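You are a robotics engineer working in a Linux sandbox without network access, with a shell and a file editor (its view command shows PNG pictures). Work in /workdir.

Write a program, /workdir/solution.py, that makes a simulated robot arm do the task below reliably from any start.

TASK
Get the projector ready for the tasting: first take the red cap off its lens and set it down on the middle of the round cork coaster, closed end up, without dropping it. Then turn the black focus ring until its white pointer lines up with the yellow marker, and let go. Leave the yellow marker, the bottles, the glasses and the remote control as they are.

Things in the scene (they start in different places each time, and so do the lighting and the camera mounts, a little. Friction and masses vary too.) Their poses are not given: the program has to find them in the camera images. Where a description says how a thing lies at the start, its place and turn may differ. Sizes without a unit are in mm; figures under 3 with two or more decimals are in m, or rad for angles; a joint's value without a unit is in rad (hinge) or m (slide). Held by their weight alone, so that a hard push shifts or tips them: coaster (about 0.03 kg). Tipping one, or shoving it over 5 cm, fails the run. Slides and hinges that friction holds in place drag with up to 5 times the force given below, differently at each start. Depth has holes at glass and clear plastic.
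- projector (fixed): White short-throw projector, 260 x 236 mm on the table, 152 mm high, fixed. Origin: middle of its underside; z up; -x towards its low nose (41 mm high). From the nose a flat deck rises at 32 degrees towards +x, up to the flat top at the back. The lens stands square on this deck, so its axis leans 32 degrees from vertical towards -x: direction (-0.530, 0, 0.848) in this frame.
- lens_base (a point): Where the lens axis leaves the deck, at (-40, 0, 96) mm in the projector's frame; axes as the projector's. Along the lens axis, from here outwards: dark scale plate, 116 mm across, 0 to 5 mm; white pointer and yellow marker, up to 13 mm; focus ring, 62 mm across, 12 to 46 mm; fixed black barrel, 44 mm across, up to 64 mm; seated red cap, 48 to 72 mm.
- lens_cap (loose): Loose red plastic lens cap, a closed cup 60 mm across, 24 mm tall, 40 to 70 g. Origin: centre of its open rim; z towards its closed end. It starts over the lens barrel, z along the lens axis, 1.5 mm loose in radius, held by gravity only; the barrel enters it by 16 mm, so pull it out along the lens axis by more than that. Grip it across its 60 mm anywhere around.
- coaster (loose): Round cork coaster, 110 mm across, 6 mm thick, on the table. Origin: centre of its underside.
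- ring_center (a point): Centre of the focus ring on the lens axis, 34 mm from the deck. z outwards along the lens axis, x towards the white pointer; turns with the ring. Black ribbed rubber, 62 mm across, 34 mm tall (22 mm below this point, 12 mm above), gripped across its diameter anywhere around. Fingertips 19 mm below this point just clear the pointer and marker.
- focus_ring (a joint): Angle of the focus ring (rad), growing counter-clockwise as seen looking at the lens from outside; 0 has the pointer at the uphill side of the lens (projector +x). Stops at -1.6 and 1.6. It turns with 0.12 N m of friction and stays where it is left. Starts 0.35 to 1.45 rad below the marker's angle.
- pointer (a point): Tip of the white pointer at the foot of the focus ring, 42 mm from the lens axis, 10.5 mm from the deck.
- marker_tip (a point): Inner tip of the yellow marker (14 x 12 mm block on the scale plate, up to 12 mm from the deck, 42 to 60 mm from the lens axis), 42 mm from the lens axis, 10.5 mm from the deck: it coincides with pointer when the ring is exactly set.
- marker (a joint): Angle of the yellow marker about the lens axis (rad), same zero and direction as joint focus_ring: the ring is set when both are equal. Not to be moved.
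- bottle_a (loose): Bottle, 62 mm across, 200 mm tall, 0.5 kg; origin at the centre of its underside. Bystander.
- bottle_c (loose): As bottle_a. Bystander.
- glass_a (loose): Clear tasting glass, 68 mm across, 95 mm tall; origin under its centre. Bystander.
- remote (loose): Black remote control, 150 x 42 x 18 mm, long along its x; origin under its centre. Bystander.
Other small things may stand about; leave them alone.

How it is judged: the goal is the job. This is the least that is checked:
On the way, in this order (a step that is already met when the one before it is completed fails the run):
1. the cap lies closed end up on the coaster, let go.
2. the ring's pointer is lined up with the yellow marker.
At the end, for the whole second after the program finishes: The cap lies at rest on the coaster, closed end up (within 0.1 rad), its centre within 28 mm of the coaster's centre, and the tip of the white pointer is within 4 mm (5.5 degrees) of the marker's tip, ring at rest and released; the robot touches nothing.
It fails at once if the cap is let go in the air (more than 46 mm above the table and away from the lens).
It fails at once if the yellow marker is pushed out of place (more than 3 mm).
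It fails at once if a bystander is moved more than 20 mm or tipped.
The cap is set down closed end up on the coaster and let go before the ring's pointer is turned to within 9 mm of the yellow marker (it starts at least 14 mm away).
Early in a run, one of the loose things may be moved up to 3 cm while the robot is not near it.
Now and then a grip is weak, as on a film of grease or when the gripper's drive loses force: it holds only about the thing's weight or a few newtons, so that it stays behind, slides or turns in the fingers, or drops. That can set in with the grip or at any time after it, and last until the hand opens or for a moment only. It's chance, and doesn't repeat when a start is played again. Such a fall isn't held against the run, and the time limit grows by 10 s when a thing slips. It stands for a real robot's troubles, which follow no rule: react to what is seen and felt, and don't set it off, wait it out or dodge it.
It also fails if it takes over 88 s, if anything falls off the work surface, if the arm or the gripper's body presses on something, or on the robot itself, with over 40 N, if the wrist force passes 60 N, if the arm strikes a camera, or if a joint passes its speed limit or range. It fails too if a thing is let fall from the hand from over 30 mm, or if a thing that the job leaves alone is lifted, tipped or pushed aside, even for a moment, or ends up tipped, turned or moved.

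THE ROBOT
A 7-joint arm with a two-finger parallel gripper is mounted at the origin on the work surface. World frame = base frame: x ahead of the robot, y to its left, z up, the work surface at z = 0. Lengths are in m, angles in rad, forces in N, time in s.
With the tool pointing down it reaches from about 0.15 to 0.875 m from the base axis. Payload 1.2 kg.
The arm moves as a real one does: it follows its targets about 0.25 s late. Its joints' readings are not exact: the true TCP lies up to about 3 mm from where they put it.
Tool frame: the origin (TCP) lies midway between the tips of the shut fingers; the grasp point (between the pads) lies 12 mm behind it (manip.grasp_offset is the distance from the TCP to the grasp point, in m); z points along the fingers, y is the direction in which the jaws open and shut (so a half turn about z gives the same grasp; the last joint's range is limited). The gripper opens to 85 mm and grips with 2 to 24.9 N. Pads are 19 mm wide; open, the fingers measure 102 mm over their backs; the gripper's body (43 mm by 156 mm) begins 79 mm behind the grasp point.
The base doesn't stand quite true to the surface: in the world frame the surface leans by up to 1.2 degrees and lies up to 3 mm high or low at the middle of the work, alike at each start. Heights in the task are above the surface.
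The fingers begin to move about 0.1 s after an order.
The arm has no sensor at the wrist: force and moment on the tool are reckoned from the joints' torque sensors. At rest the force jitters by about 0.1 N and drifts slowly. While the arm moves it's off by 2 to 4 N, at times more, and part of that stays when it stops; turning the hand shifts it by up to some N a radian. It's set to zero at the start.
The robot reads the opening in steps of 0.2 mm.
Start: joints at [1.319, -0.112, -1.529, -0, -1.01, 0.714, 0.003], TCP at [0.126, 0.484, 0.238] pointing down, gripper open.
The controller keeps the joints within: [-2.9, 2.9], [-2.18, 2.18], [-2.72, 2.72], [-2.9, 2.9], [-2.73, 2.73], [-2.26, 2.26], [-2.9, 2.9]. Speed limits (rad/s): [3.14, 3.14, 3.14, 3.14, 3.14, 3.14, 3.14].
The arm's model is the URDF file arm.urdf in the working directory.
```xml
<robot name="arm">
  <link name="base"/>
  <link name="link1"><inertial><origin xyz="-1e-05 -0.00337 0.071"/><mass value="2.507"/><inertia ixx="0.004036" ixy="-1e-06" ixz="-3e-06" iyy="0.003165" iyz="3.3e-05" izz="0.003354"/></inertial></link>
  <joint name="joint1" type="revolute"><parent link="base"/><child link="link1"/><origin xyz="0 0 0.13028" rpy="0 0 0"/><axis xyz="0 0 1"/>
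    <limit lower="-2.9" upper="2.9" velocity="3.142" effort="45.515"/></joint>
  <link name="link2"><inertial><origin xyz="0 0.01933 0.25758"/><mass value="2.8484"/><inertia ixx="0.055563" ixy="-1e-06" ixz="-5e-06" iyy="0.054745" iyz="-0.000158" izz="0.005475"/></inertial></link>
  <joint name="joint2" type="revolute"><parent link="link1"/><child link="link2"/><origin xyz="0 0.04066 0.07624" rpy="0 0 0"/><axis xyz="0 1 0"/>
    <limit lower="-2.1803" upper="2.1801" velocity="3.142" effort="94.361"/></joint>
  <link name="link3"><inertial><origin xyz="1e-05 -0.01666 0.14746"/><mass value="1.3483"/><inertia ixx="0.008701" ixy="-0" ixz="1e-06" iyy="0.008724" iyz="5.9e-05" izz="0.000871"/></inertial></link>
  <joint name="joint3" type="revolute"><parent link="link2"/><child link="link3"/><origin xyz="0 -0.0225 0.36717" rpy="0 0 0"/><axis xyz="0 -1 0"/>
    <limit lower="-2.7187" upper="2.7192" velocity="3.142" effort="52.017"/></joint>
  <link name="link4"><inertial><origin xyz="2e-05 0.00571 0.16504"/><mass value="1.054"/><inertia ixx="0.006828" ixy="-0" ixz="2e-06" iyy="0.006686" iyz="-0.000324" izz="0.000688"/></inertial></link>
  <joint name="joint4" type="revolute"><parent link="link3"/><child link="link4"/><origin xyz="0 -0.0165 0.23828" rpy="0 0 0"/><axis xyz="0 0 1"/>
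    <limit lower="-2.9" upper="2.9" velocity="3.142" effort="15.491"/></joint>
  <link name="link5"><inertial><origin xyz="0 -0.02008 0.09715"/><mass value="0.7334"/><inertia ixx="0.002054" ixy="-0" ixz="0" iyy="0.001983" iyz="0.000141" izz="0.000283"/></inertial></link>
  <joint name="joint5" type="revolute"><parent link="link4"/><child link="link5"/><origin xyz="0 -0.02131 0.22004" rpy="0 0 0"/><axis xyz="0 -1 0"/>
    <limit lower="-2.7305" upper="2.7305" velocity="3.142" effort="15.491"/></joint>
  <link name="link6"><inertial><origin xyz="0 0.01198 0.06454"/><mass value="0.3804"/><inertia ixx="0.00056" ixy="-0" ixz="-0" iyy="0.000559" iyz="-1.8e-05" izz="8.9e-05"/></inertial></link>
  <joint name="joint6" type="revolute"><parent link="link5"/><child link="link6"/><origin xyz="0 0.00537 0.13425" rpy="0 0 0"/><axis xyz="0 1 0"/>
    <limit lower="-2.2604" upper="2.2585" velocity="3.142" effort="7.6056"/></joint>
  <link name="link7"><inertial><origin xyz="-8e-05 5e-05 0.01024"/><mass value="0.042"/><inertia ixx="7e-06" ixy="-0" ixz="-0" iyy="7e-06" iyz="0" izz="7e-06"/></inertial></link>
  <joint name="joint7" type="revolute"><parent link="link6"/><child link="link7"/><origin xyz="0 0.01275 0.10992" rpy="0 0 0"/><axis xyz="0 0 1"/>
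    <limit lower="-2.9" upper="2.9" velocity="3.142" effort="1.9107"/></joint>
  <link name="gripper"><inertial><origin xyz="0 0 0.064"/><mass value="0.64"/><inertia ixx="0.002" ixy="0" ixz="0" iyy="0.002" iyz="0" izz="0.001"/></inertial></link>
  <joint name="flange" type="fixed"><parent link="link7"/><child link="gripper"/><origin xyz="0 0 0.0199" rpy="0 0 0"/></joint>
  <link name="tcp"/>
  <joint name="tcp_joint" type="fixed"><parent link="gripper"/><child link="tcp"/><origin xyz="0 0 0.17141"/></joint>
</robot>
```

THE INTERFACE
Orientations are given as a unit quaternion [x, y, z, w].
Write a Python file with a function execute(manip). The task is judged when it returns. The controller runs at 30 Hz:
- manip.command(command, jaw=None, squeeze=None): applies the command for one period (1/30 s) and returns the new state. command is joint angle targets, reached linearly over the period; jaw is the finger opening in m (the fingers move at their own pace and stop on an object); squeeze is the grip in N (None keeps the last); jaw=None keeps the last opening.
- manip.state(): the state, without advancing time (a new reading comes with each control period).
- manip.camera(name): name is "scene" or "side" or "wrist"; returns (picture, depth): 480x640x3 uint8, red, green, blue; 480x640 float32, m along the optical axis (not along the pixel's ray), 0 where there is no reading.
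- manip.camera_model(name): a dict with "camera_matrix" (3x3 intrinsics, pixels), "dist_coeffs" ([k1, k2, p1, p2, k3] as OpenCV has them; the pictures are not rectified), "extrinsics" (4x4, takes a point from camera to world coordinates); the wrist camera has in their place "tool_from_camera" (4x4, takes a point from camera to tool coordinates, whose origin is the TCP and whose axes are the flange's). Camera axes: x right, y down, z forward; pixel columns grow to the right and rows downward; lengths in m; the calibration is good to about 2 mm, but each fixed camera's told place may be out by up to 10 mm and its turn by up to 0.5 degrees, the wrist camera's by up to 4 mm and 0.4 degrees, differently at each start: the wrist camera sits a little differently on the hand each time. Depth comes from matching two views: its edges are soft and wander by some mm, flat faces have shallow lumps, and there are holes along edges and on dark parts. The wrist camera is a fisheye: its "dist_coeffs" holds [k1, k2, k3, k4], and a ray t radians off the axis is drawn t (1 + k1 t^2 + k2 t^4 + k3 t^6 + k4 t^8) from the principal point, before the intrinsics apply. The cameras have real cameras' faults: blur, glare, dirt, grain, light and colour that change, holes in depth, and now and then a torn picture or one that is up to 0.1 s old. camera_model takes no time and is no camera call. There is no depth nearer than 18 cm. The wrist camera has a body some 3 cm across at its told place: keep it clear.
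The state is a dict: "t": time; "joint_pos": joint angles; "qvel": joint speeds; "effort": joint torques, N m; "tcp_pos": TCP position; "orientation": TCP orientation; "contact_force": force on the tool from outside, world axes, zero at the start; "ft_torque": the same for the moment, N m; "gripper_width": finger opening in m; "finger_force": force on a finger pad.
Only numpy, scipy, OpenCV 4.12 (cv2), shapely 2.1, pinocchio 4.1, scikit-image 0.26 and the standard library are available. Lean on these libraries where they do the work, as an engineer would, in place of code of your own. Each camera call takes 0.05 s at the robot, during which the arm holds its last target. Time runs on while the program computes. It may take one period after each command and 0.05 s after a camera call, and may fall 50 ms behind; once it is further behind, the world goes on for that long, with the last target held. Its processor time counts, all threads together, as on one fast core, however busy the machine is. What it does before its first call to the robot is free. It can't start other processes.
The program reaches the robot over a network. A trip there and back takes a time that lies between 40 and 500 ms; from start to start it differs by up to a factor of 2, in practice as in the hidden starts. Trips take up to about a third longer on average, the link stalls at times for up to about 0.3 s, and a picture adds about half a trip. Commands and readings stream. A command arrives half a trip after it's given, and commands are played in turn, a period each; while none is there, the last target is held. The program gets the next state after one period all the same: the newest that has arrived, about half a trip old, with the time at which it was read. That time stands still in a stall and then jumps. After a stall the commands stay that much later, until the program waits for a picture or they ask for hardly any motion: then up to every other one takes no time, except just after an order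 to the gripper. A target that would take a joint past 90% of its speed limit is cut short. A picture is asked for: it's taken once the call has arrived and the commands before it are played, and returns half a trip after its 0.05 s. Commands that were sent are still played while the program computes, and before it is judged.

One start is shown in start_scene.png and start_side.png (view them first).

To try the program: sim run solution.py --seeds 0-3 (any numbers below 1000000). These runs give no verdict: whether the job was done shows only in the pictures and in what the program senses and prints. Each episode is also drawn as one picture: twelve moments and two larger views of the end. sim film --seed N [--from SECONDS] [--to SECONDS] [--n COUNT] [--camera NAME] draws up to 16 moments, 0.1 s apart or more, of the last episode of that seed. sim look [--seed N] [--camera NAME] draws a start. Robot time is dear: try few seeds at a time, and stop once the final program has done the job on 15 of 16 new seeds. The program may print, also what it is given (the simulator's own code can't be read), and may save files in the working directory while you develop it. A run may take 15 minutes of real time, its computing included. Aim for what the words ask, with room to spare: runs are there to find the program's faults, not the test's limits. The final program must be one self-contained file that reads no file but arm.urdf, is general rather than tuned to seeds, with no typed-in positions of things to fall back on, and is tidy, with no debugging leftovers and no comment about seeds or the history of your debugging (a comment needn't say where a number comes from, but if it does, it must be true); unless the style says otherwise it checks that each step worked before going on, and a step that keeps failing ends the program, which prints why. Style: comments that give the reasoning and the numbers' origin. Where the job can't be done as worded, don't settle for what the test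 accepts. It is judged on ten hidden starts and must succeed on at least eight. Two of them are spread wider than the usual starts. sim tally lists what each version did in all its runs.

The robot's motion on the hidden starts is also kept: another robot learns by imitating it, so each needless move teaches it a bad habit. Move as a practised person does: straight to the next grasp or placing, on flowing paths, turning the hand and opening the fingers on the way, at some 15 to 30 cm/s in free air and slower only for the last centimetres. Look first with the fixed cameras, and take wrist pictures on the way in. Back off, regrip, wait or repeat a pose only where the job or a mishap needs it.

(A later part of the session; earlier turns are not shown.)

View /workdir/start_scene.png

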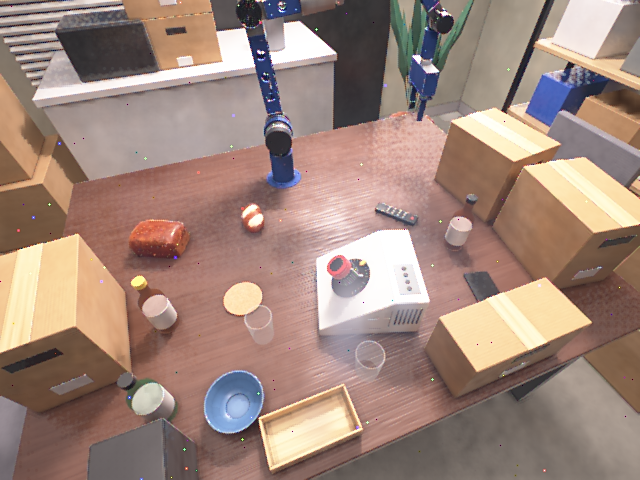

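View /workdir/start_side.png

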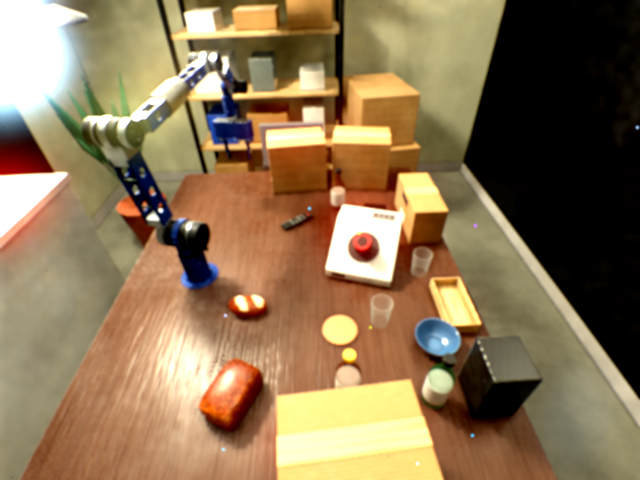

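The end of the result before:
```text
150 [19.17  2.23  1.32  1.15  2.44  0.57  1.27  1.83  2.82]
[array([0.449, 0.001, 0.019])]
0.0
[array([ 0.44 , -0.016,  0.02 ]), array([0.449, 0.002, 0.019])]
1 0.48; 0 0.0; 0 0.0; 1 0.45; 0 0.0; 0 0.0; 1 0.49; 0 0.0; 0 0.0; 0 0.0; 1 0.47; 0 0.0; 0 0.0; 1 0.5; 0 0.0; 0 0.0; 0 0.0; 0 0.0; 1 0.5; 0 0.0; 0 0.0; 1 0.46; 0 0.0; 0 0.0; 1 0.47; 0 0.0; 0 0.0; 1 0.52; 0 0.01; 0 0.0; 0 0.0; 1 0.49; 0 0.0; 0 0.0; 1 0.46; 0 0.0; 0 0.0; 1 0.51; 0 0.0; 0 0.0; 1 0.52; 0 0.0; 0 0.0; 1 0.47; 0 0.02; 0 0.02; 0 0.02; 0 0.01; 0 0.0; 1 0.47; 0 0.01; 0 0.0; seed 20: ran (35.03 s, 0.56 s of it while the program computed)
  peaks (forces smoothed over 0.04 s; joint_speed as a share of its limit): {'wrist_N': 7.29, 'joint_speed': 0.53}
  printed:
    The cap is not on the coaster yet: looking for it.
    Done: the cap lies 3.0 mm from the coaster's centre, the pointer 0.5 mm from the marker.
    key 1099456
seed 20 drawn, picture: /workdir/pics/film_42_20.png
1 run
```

```bash
cd /workdir; sim film --seed 20 --from 7 --to 29.5 --n 16 --camera side | tee o.txt; cp $(cut -d' ' -f2 o.txt) m.png; sim run solution.py --seeds 104 | grep -v drawn
```

View /workdir/m.png

```text
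picture: /workdir/pics/part_4_20.png
seed 104: ran (22.84 s, 0.38 s of it while the program computed)
  peaks (forces smoothed over 0.04 s; joint_speed as a share of its limit): {'wrist_N': 6.85, 'joint_speed': 0.38}
  printed:
    Done: the cap lies 0.4 mm from the coaster's centre, the pointer 0.3 mm from the marker.
1 run
```

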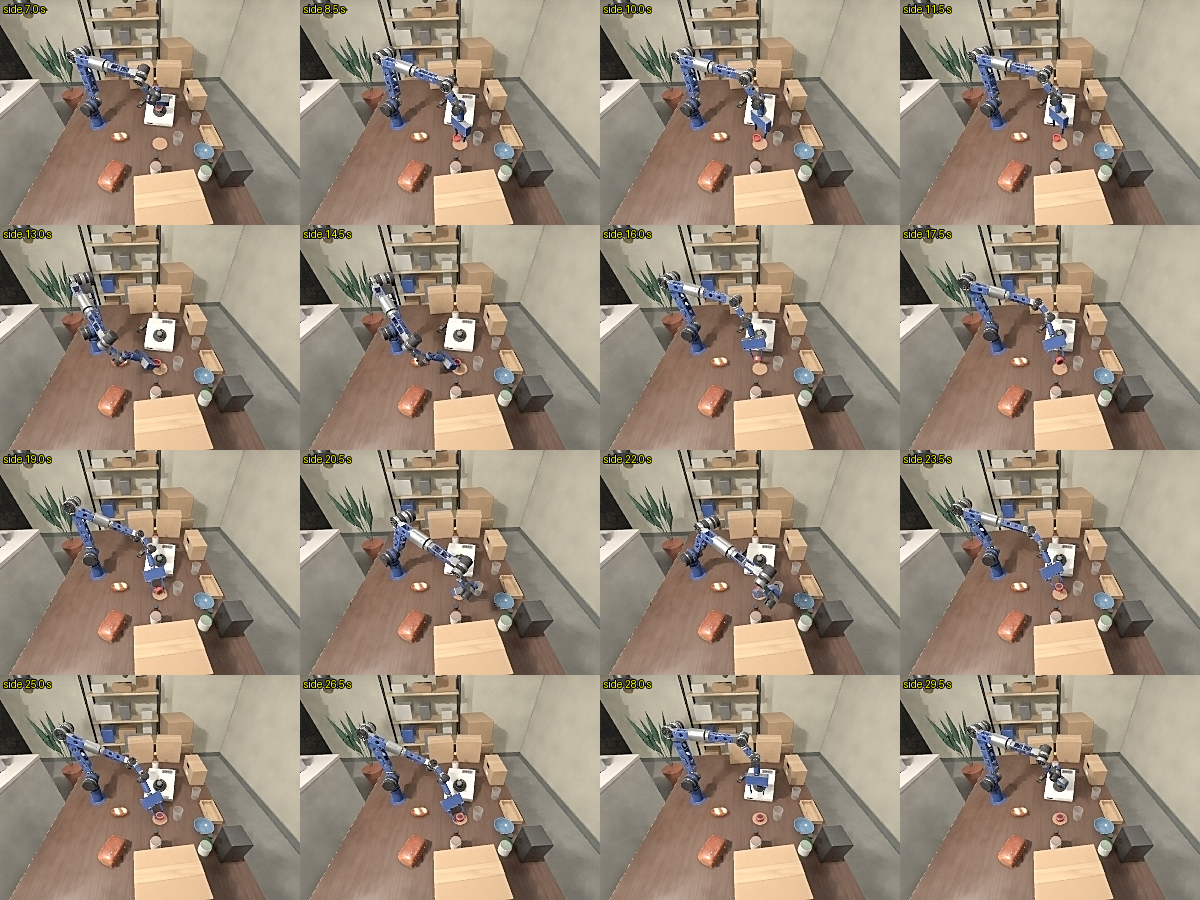

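```bash
cd /workdir; md5sum solution.py; sim run solution.py --seeds 200-207 | grep -v "drawn\|printed"
```

```text
b5f7681e216c850352d11a96bc14d60d  solution.py
seed 200: ran (21.21 s, 0.44 s of it while the program computed)
  peaks (forces smoothed over 0.04 s; joint_speed as a share of its limit): {'wrist_N': 5.87, 'joint_speed': 0.35}
    Done: the cap lies 0.7 mm from the coaster's centre, the pointer 0.0 mm from the marker.
seed 201: ran (20.37 s, 0.41 s of it while the program computed)
  peaks (forces smoothed over 0.04 s; joint_speed as a share of its limit): {'wrist_N': 5.3, 'joint_speed': 0.35}
    Done: the cap lies 0.2 mm from the coaster's centre, the pointer 0.5 mm from the marker.
seed 202: ran (19.8 s, 0.42 s of it while the program computed)
  peaks (forces smoothed over 0.04 s; joint_speed as a share of its limit): {'wrist_N': 7.03, 'joint_speed': 0.37}
    Done: the cap lies 1.6 mm from the coaster's centre, the pointer 0.3 mm from the marker.
seed 203: ran (20.75 s, 0.44 s of it while the program computed)
  peaks (forces smoothed over 0.04 s; joint_speed as a share of its limit): {'wrist_N': 7.43, 'joint_speed': 0.39}
    Done: the cap lies 1.1 mm from the coaster's centre, the pointer 0.9 mm from the marker.
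seed 204: ran (20.06 s, 0.45 s of it while the program computed)
  peaks (forces smoothed over 0.04 s; joint_speed as a share of its limit): {'wrist_N': 4.55, 'joint_speed': 0.49}
    Done: the cap lies 0.5 mm from the coaster's centre, the pointer 0.5 mm from the marker.
seed 205: ran (19.97 s, 0.37 s of it while the program computed)
  peaks (forces smoothed over 0.04 s; joint_speed as a share of its limit): {'wrist_N': 6.87, 'joint_speed': 0.37}
    Done: the cap lies 1.4 mm from the coaster's centre, the pointer 0.6 mm from the marker.
seed 206: ran (18.94 s, 0.38 s of it while the program computed)
  peaks (forces smoothed over 0.04 s; joint_speed as a share of its limit): {'wrist_N': 8.38, 'joint_speed': 0.38}
    Done: the cap lies 1.7 mm from the coaster's centre, the pointer 0.6 mm from the marker.
seed 207: ran (20.17 s, 0.42 s of it while the program computed)
  peaks (forces smoothed over 0.04 s; joint_speed as a share of its limit): {'wrist_N': 6.02, 'joint_speed': 0.37}
    Done: the cap lies 1.3 mm from the coaster's centre, the pointer 0.3 mm from the marker.
8 run
```

```bash
cd /workdir; sim run solution.py --seeds 208-215 | grep -v "drawn\|printed"; python3 -c "
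import cv2,numpy as np,glob
def e(s):
    im=cv2.imread(glob.glob(f'pics/film_*_{s}.png')[0])
    return cv2.putText(np.hstack([im[775:1000,200:425],cv2.resize(im[825:1090,780:1080],(255,225))]),str(s),(3,20),0,.7,(0,255,255),2)
cv2.imwrite('m.png',np.vstack([np.hstack([e(200+4*r+c) for c in range(4)]) for r in range(4)]))"
```

View /workdir/m.png

```text
seed 208: ran (19.2 s, 0.43 s of it while the program computed)
  peaks (forces smoothed over 0.04 s; joint_speed as a share of its limit): {'wrist_N': 6.99, 'joint_speed': 0.32}
    Done: the cap lies 0.8 mm from the coaster's centre, the pointer 0.1 mm from the marker.
seed 209: ran (20.44 s, 0.45 s of it while the program computed)
  peaks (forces smoothed over 0.04 s; joint_speed as a share of its limit): {'wrist_N': 5.56, 'joint_speed': 0.38}
    Done: the cap lies 0.4 mm from the coaster's centre, the pointer 0.9 mm from the marker.
seed 210: ran (19.75 s, 0.41 s of it while the program computed)
  peaks (forces smoothed over 0.04 s; joint_speed as a share of its limit): {'wrist_N': 5.58, 'joint_speed': 0.38}
    Done: the cap lies 1.0 mm from the coaster's centre, the pointer 1.1 mm from the marker.
seed 211: ran (21.72 s, 0.42 s of it while the program computed)
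  peaks (forces smoothed over 0.04 s; joint_speed as a share of its limit): {'wrist_N': 5.7, 'joint_speed': 0.46}
    Done: the cap lies 0.1 mm from the coaster's centre, the pointer 0.0 mm from the marker.
seed 212: ran (19.94 s, 0.46 s of it while the program computed)
  peaks (forces smoothed over 0.04 s; joint_speed as a share of its limit): {'wrist_N': 7.54, 'joint_speed': 0.36}
    Done: the cap lies 1.2 mm from the coaster's centre, the pointer 0.7 mm from the marker.
seed 213: ran (20.62 s, 0.45 s of it while the program computed)
  peaks (forces smoothed over 0.04 s; joint_speed as a share of its limit): {'wrist_N': 5.0, 'joint_speed': 0.41}
    Done: the cap lies 1.0 mm from the coaster's centre, the pointer 0.3 mm from the marker.
seed 214: ran (22.12 s, 0.47 s of it while the program computed)
  peaks (forces smoothed over 0.04 s; joint_speed as a share of its limit): {'wrist_N': 6.28, 'joint_speed': 0.38}
    Done: the cap lies 11.4 mm from the coaster's centre, the pointer 0.8 mm from the marker.
seed 215: ran (20.42 s, 0.46 s of it while the program computed)
  peaks (forces smoothed over 0.04 s; joint_speed as a share of its limit): {'wrist_N': 7.09, 'joint_speed': 0.37}
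    Done: the cap lies 1.9 mm from the coaster's centre, the pointer 0.3 mm from the marker.
8 run
```

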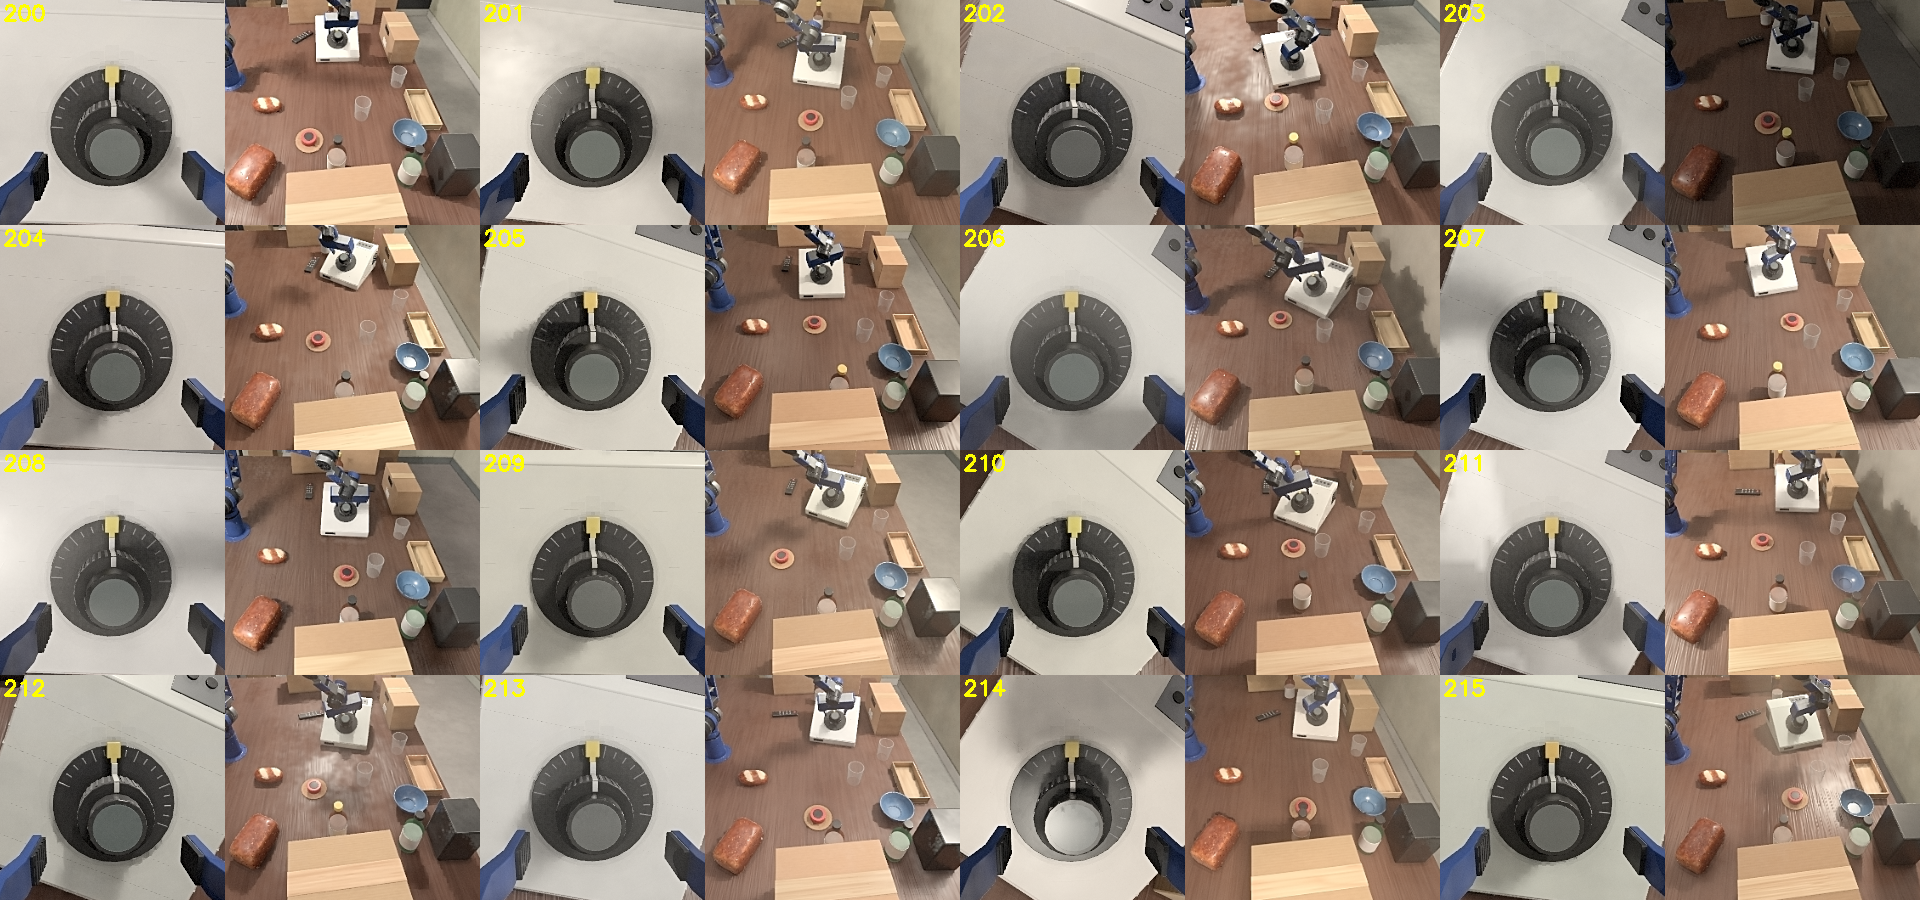

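```bash
cd /workdir; sim film --seed 214 --from 6.5 --to 14 --n 16 --camera wrist | tee o.txt; cp $(cut -d' ' -f2 o.txt) m.png; sim tally solution.py | tail -20; md5sum solution.py; grep -n -i "seed\|open(\|debug" solution.py; sed -n 300,345p solution.py >/dev/null; python3 -m pyflakes solution.py 2>&1 | head -3
```

View /workdir/m.png

```text
picture: /workdir/pics/part_5_214.png
version 1, grab.py: 6 runs, on seeds 0-5; peak wrist force 0 N, highest fall 0 mm, largest shift of a thing to be left alone 0 mm
version 2, ex1.py: 4 runs, on seeds 0-2,5; peak wrist force 13 N, highest fall 0 mm, largest shift of a thing to be left alone 0 mm
version 3, dev.py: 3 runs, on seeds 0-2; peak wrist force 8 N, highest fall 0 mm, largest shift of a thing to be left alone 0 mm
version 4, dev.py: 13 runs, on seeds 3-11,104; peak wrist force 9 N, highest fall 0 mm, largest shift of a thing to be left alone 0 mm
version 5, fault.py: 6 runs, on seeds 4,10,20-22; peak wrist force 10 N, highest fall 117 mm, largest shift of a thing to be left alone 14 mm
version 6, flip.py: 1 runs, on seeds 12; peak wrist force 13 N, highest fall 2 mm, largest shift of a thing to be left alone 0 mm
version 7, edge.py: 1 runs, on seeds 13; peak wrist force 18 N, highest fall 0 mm, largest shift of a thing to be left alone 0 mm
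version 8, solution.py: 6 runs, on seeds 100-105; peak wrist force 8 N, highest fall 0 mm, largest shift of a thing to be left alone 0 mm
version 9, dbg.py: 1 runs, on seeds 104; peak wrist force 6 N, highest fall 0 mm, largest shift of a thing to be left alone 0 mm
version 10, solution.py: 1 runs, on seeds 104; peak wrist force 7 N, highest fall 0 mm, largest shift of a thing to be left alone 0 mm
version 11, solution.py as it stands: 17 runs, on seeds 104,200-215; peak wrist force 8 N, highest fall 0 mm, largest shift of a thing to be left alone 0 mm
b5f7681e216c850352d11a96bc14d60d  solution.py
```

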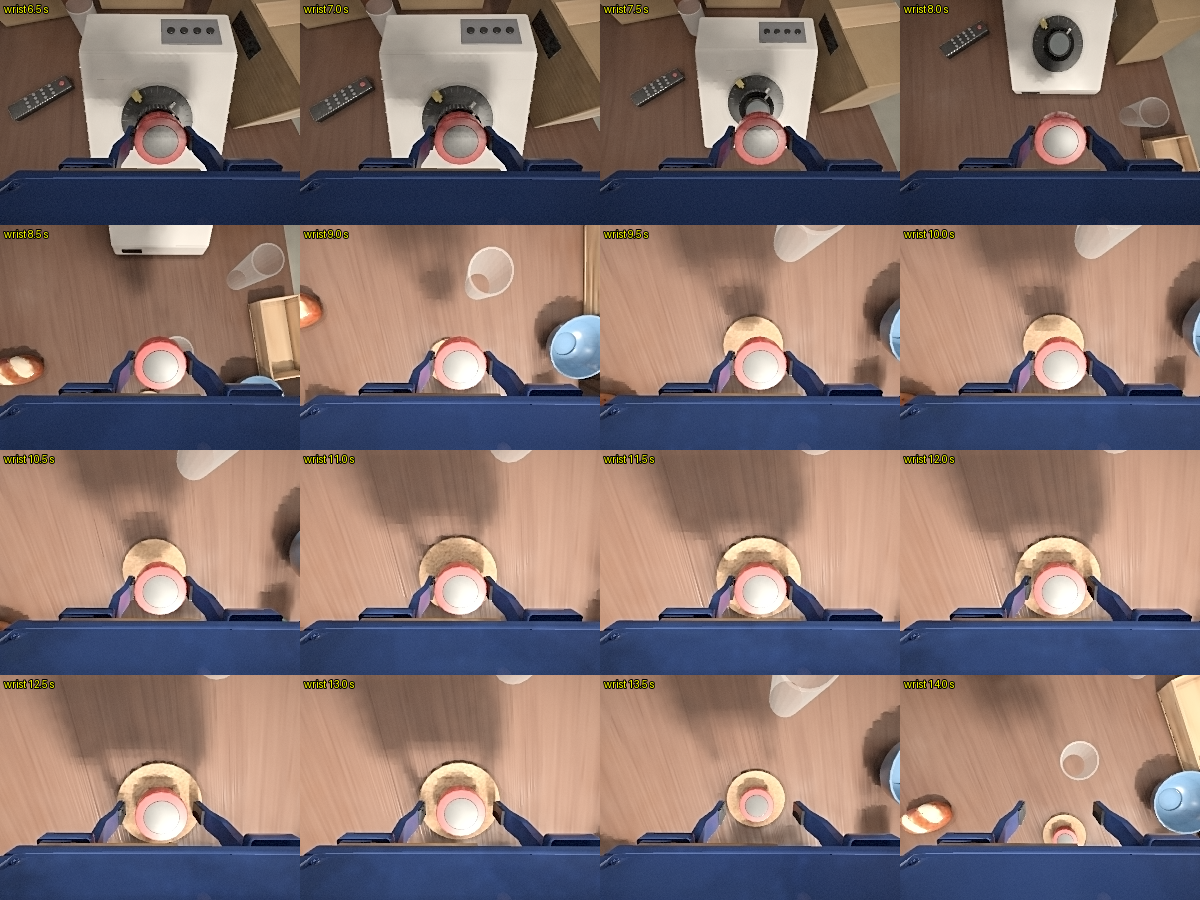

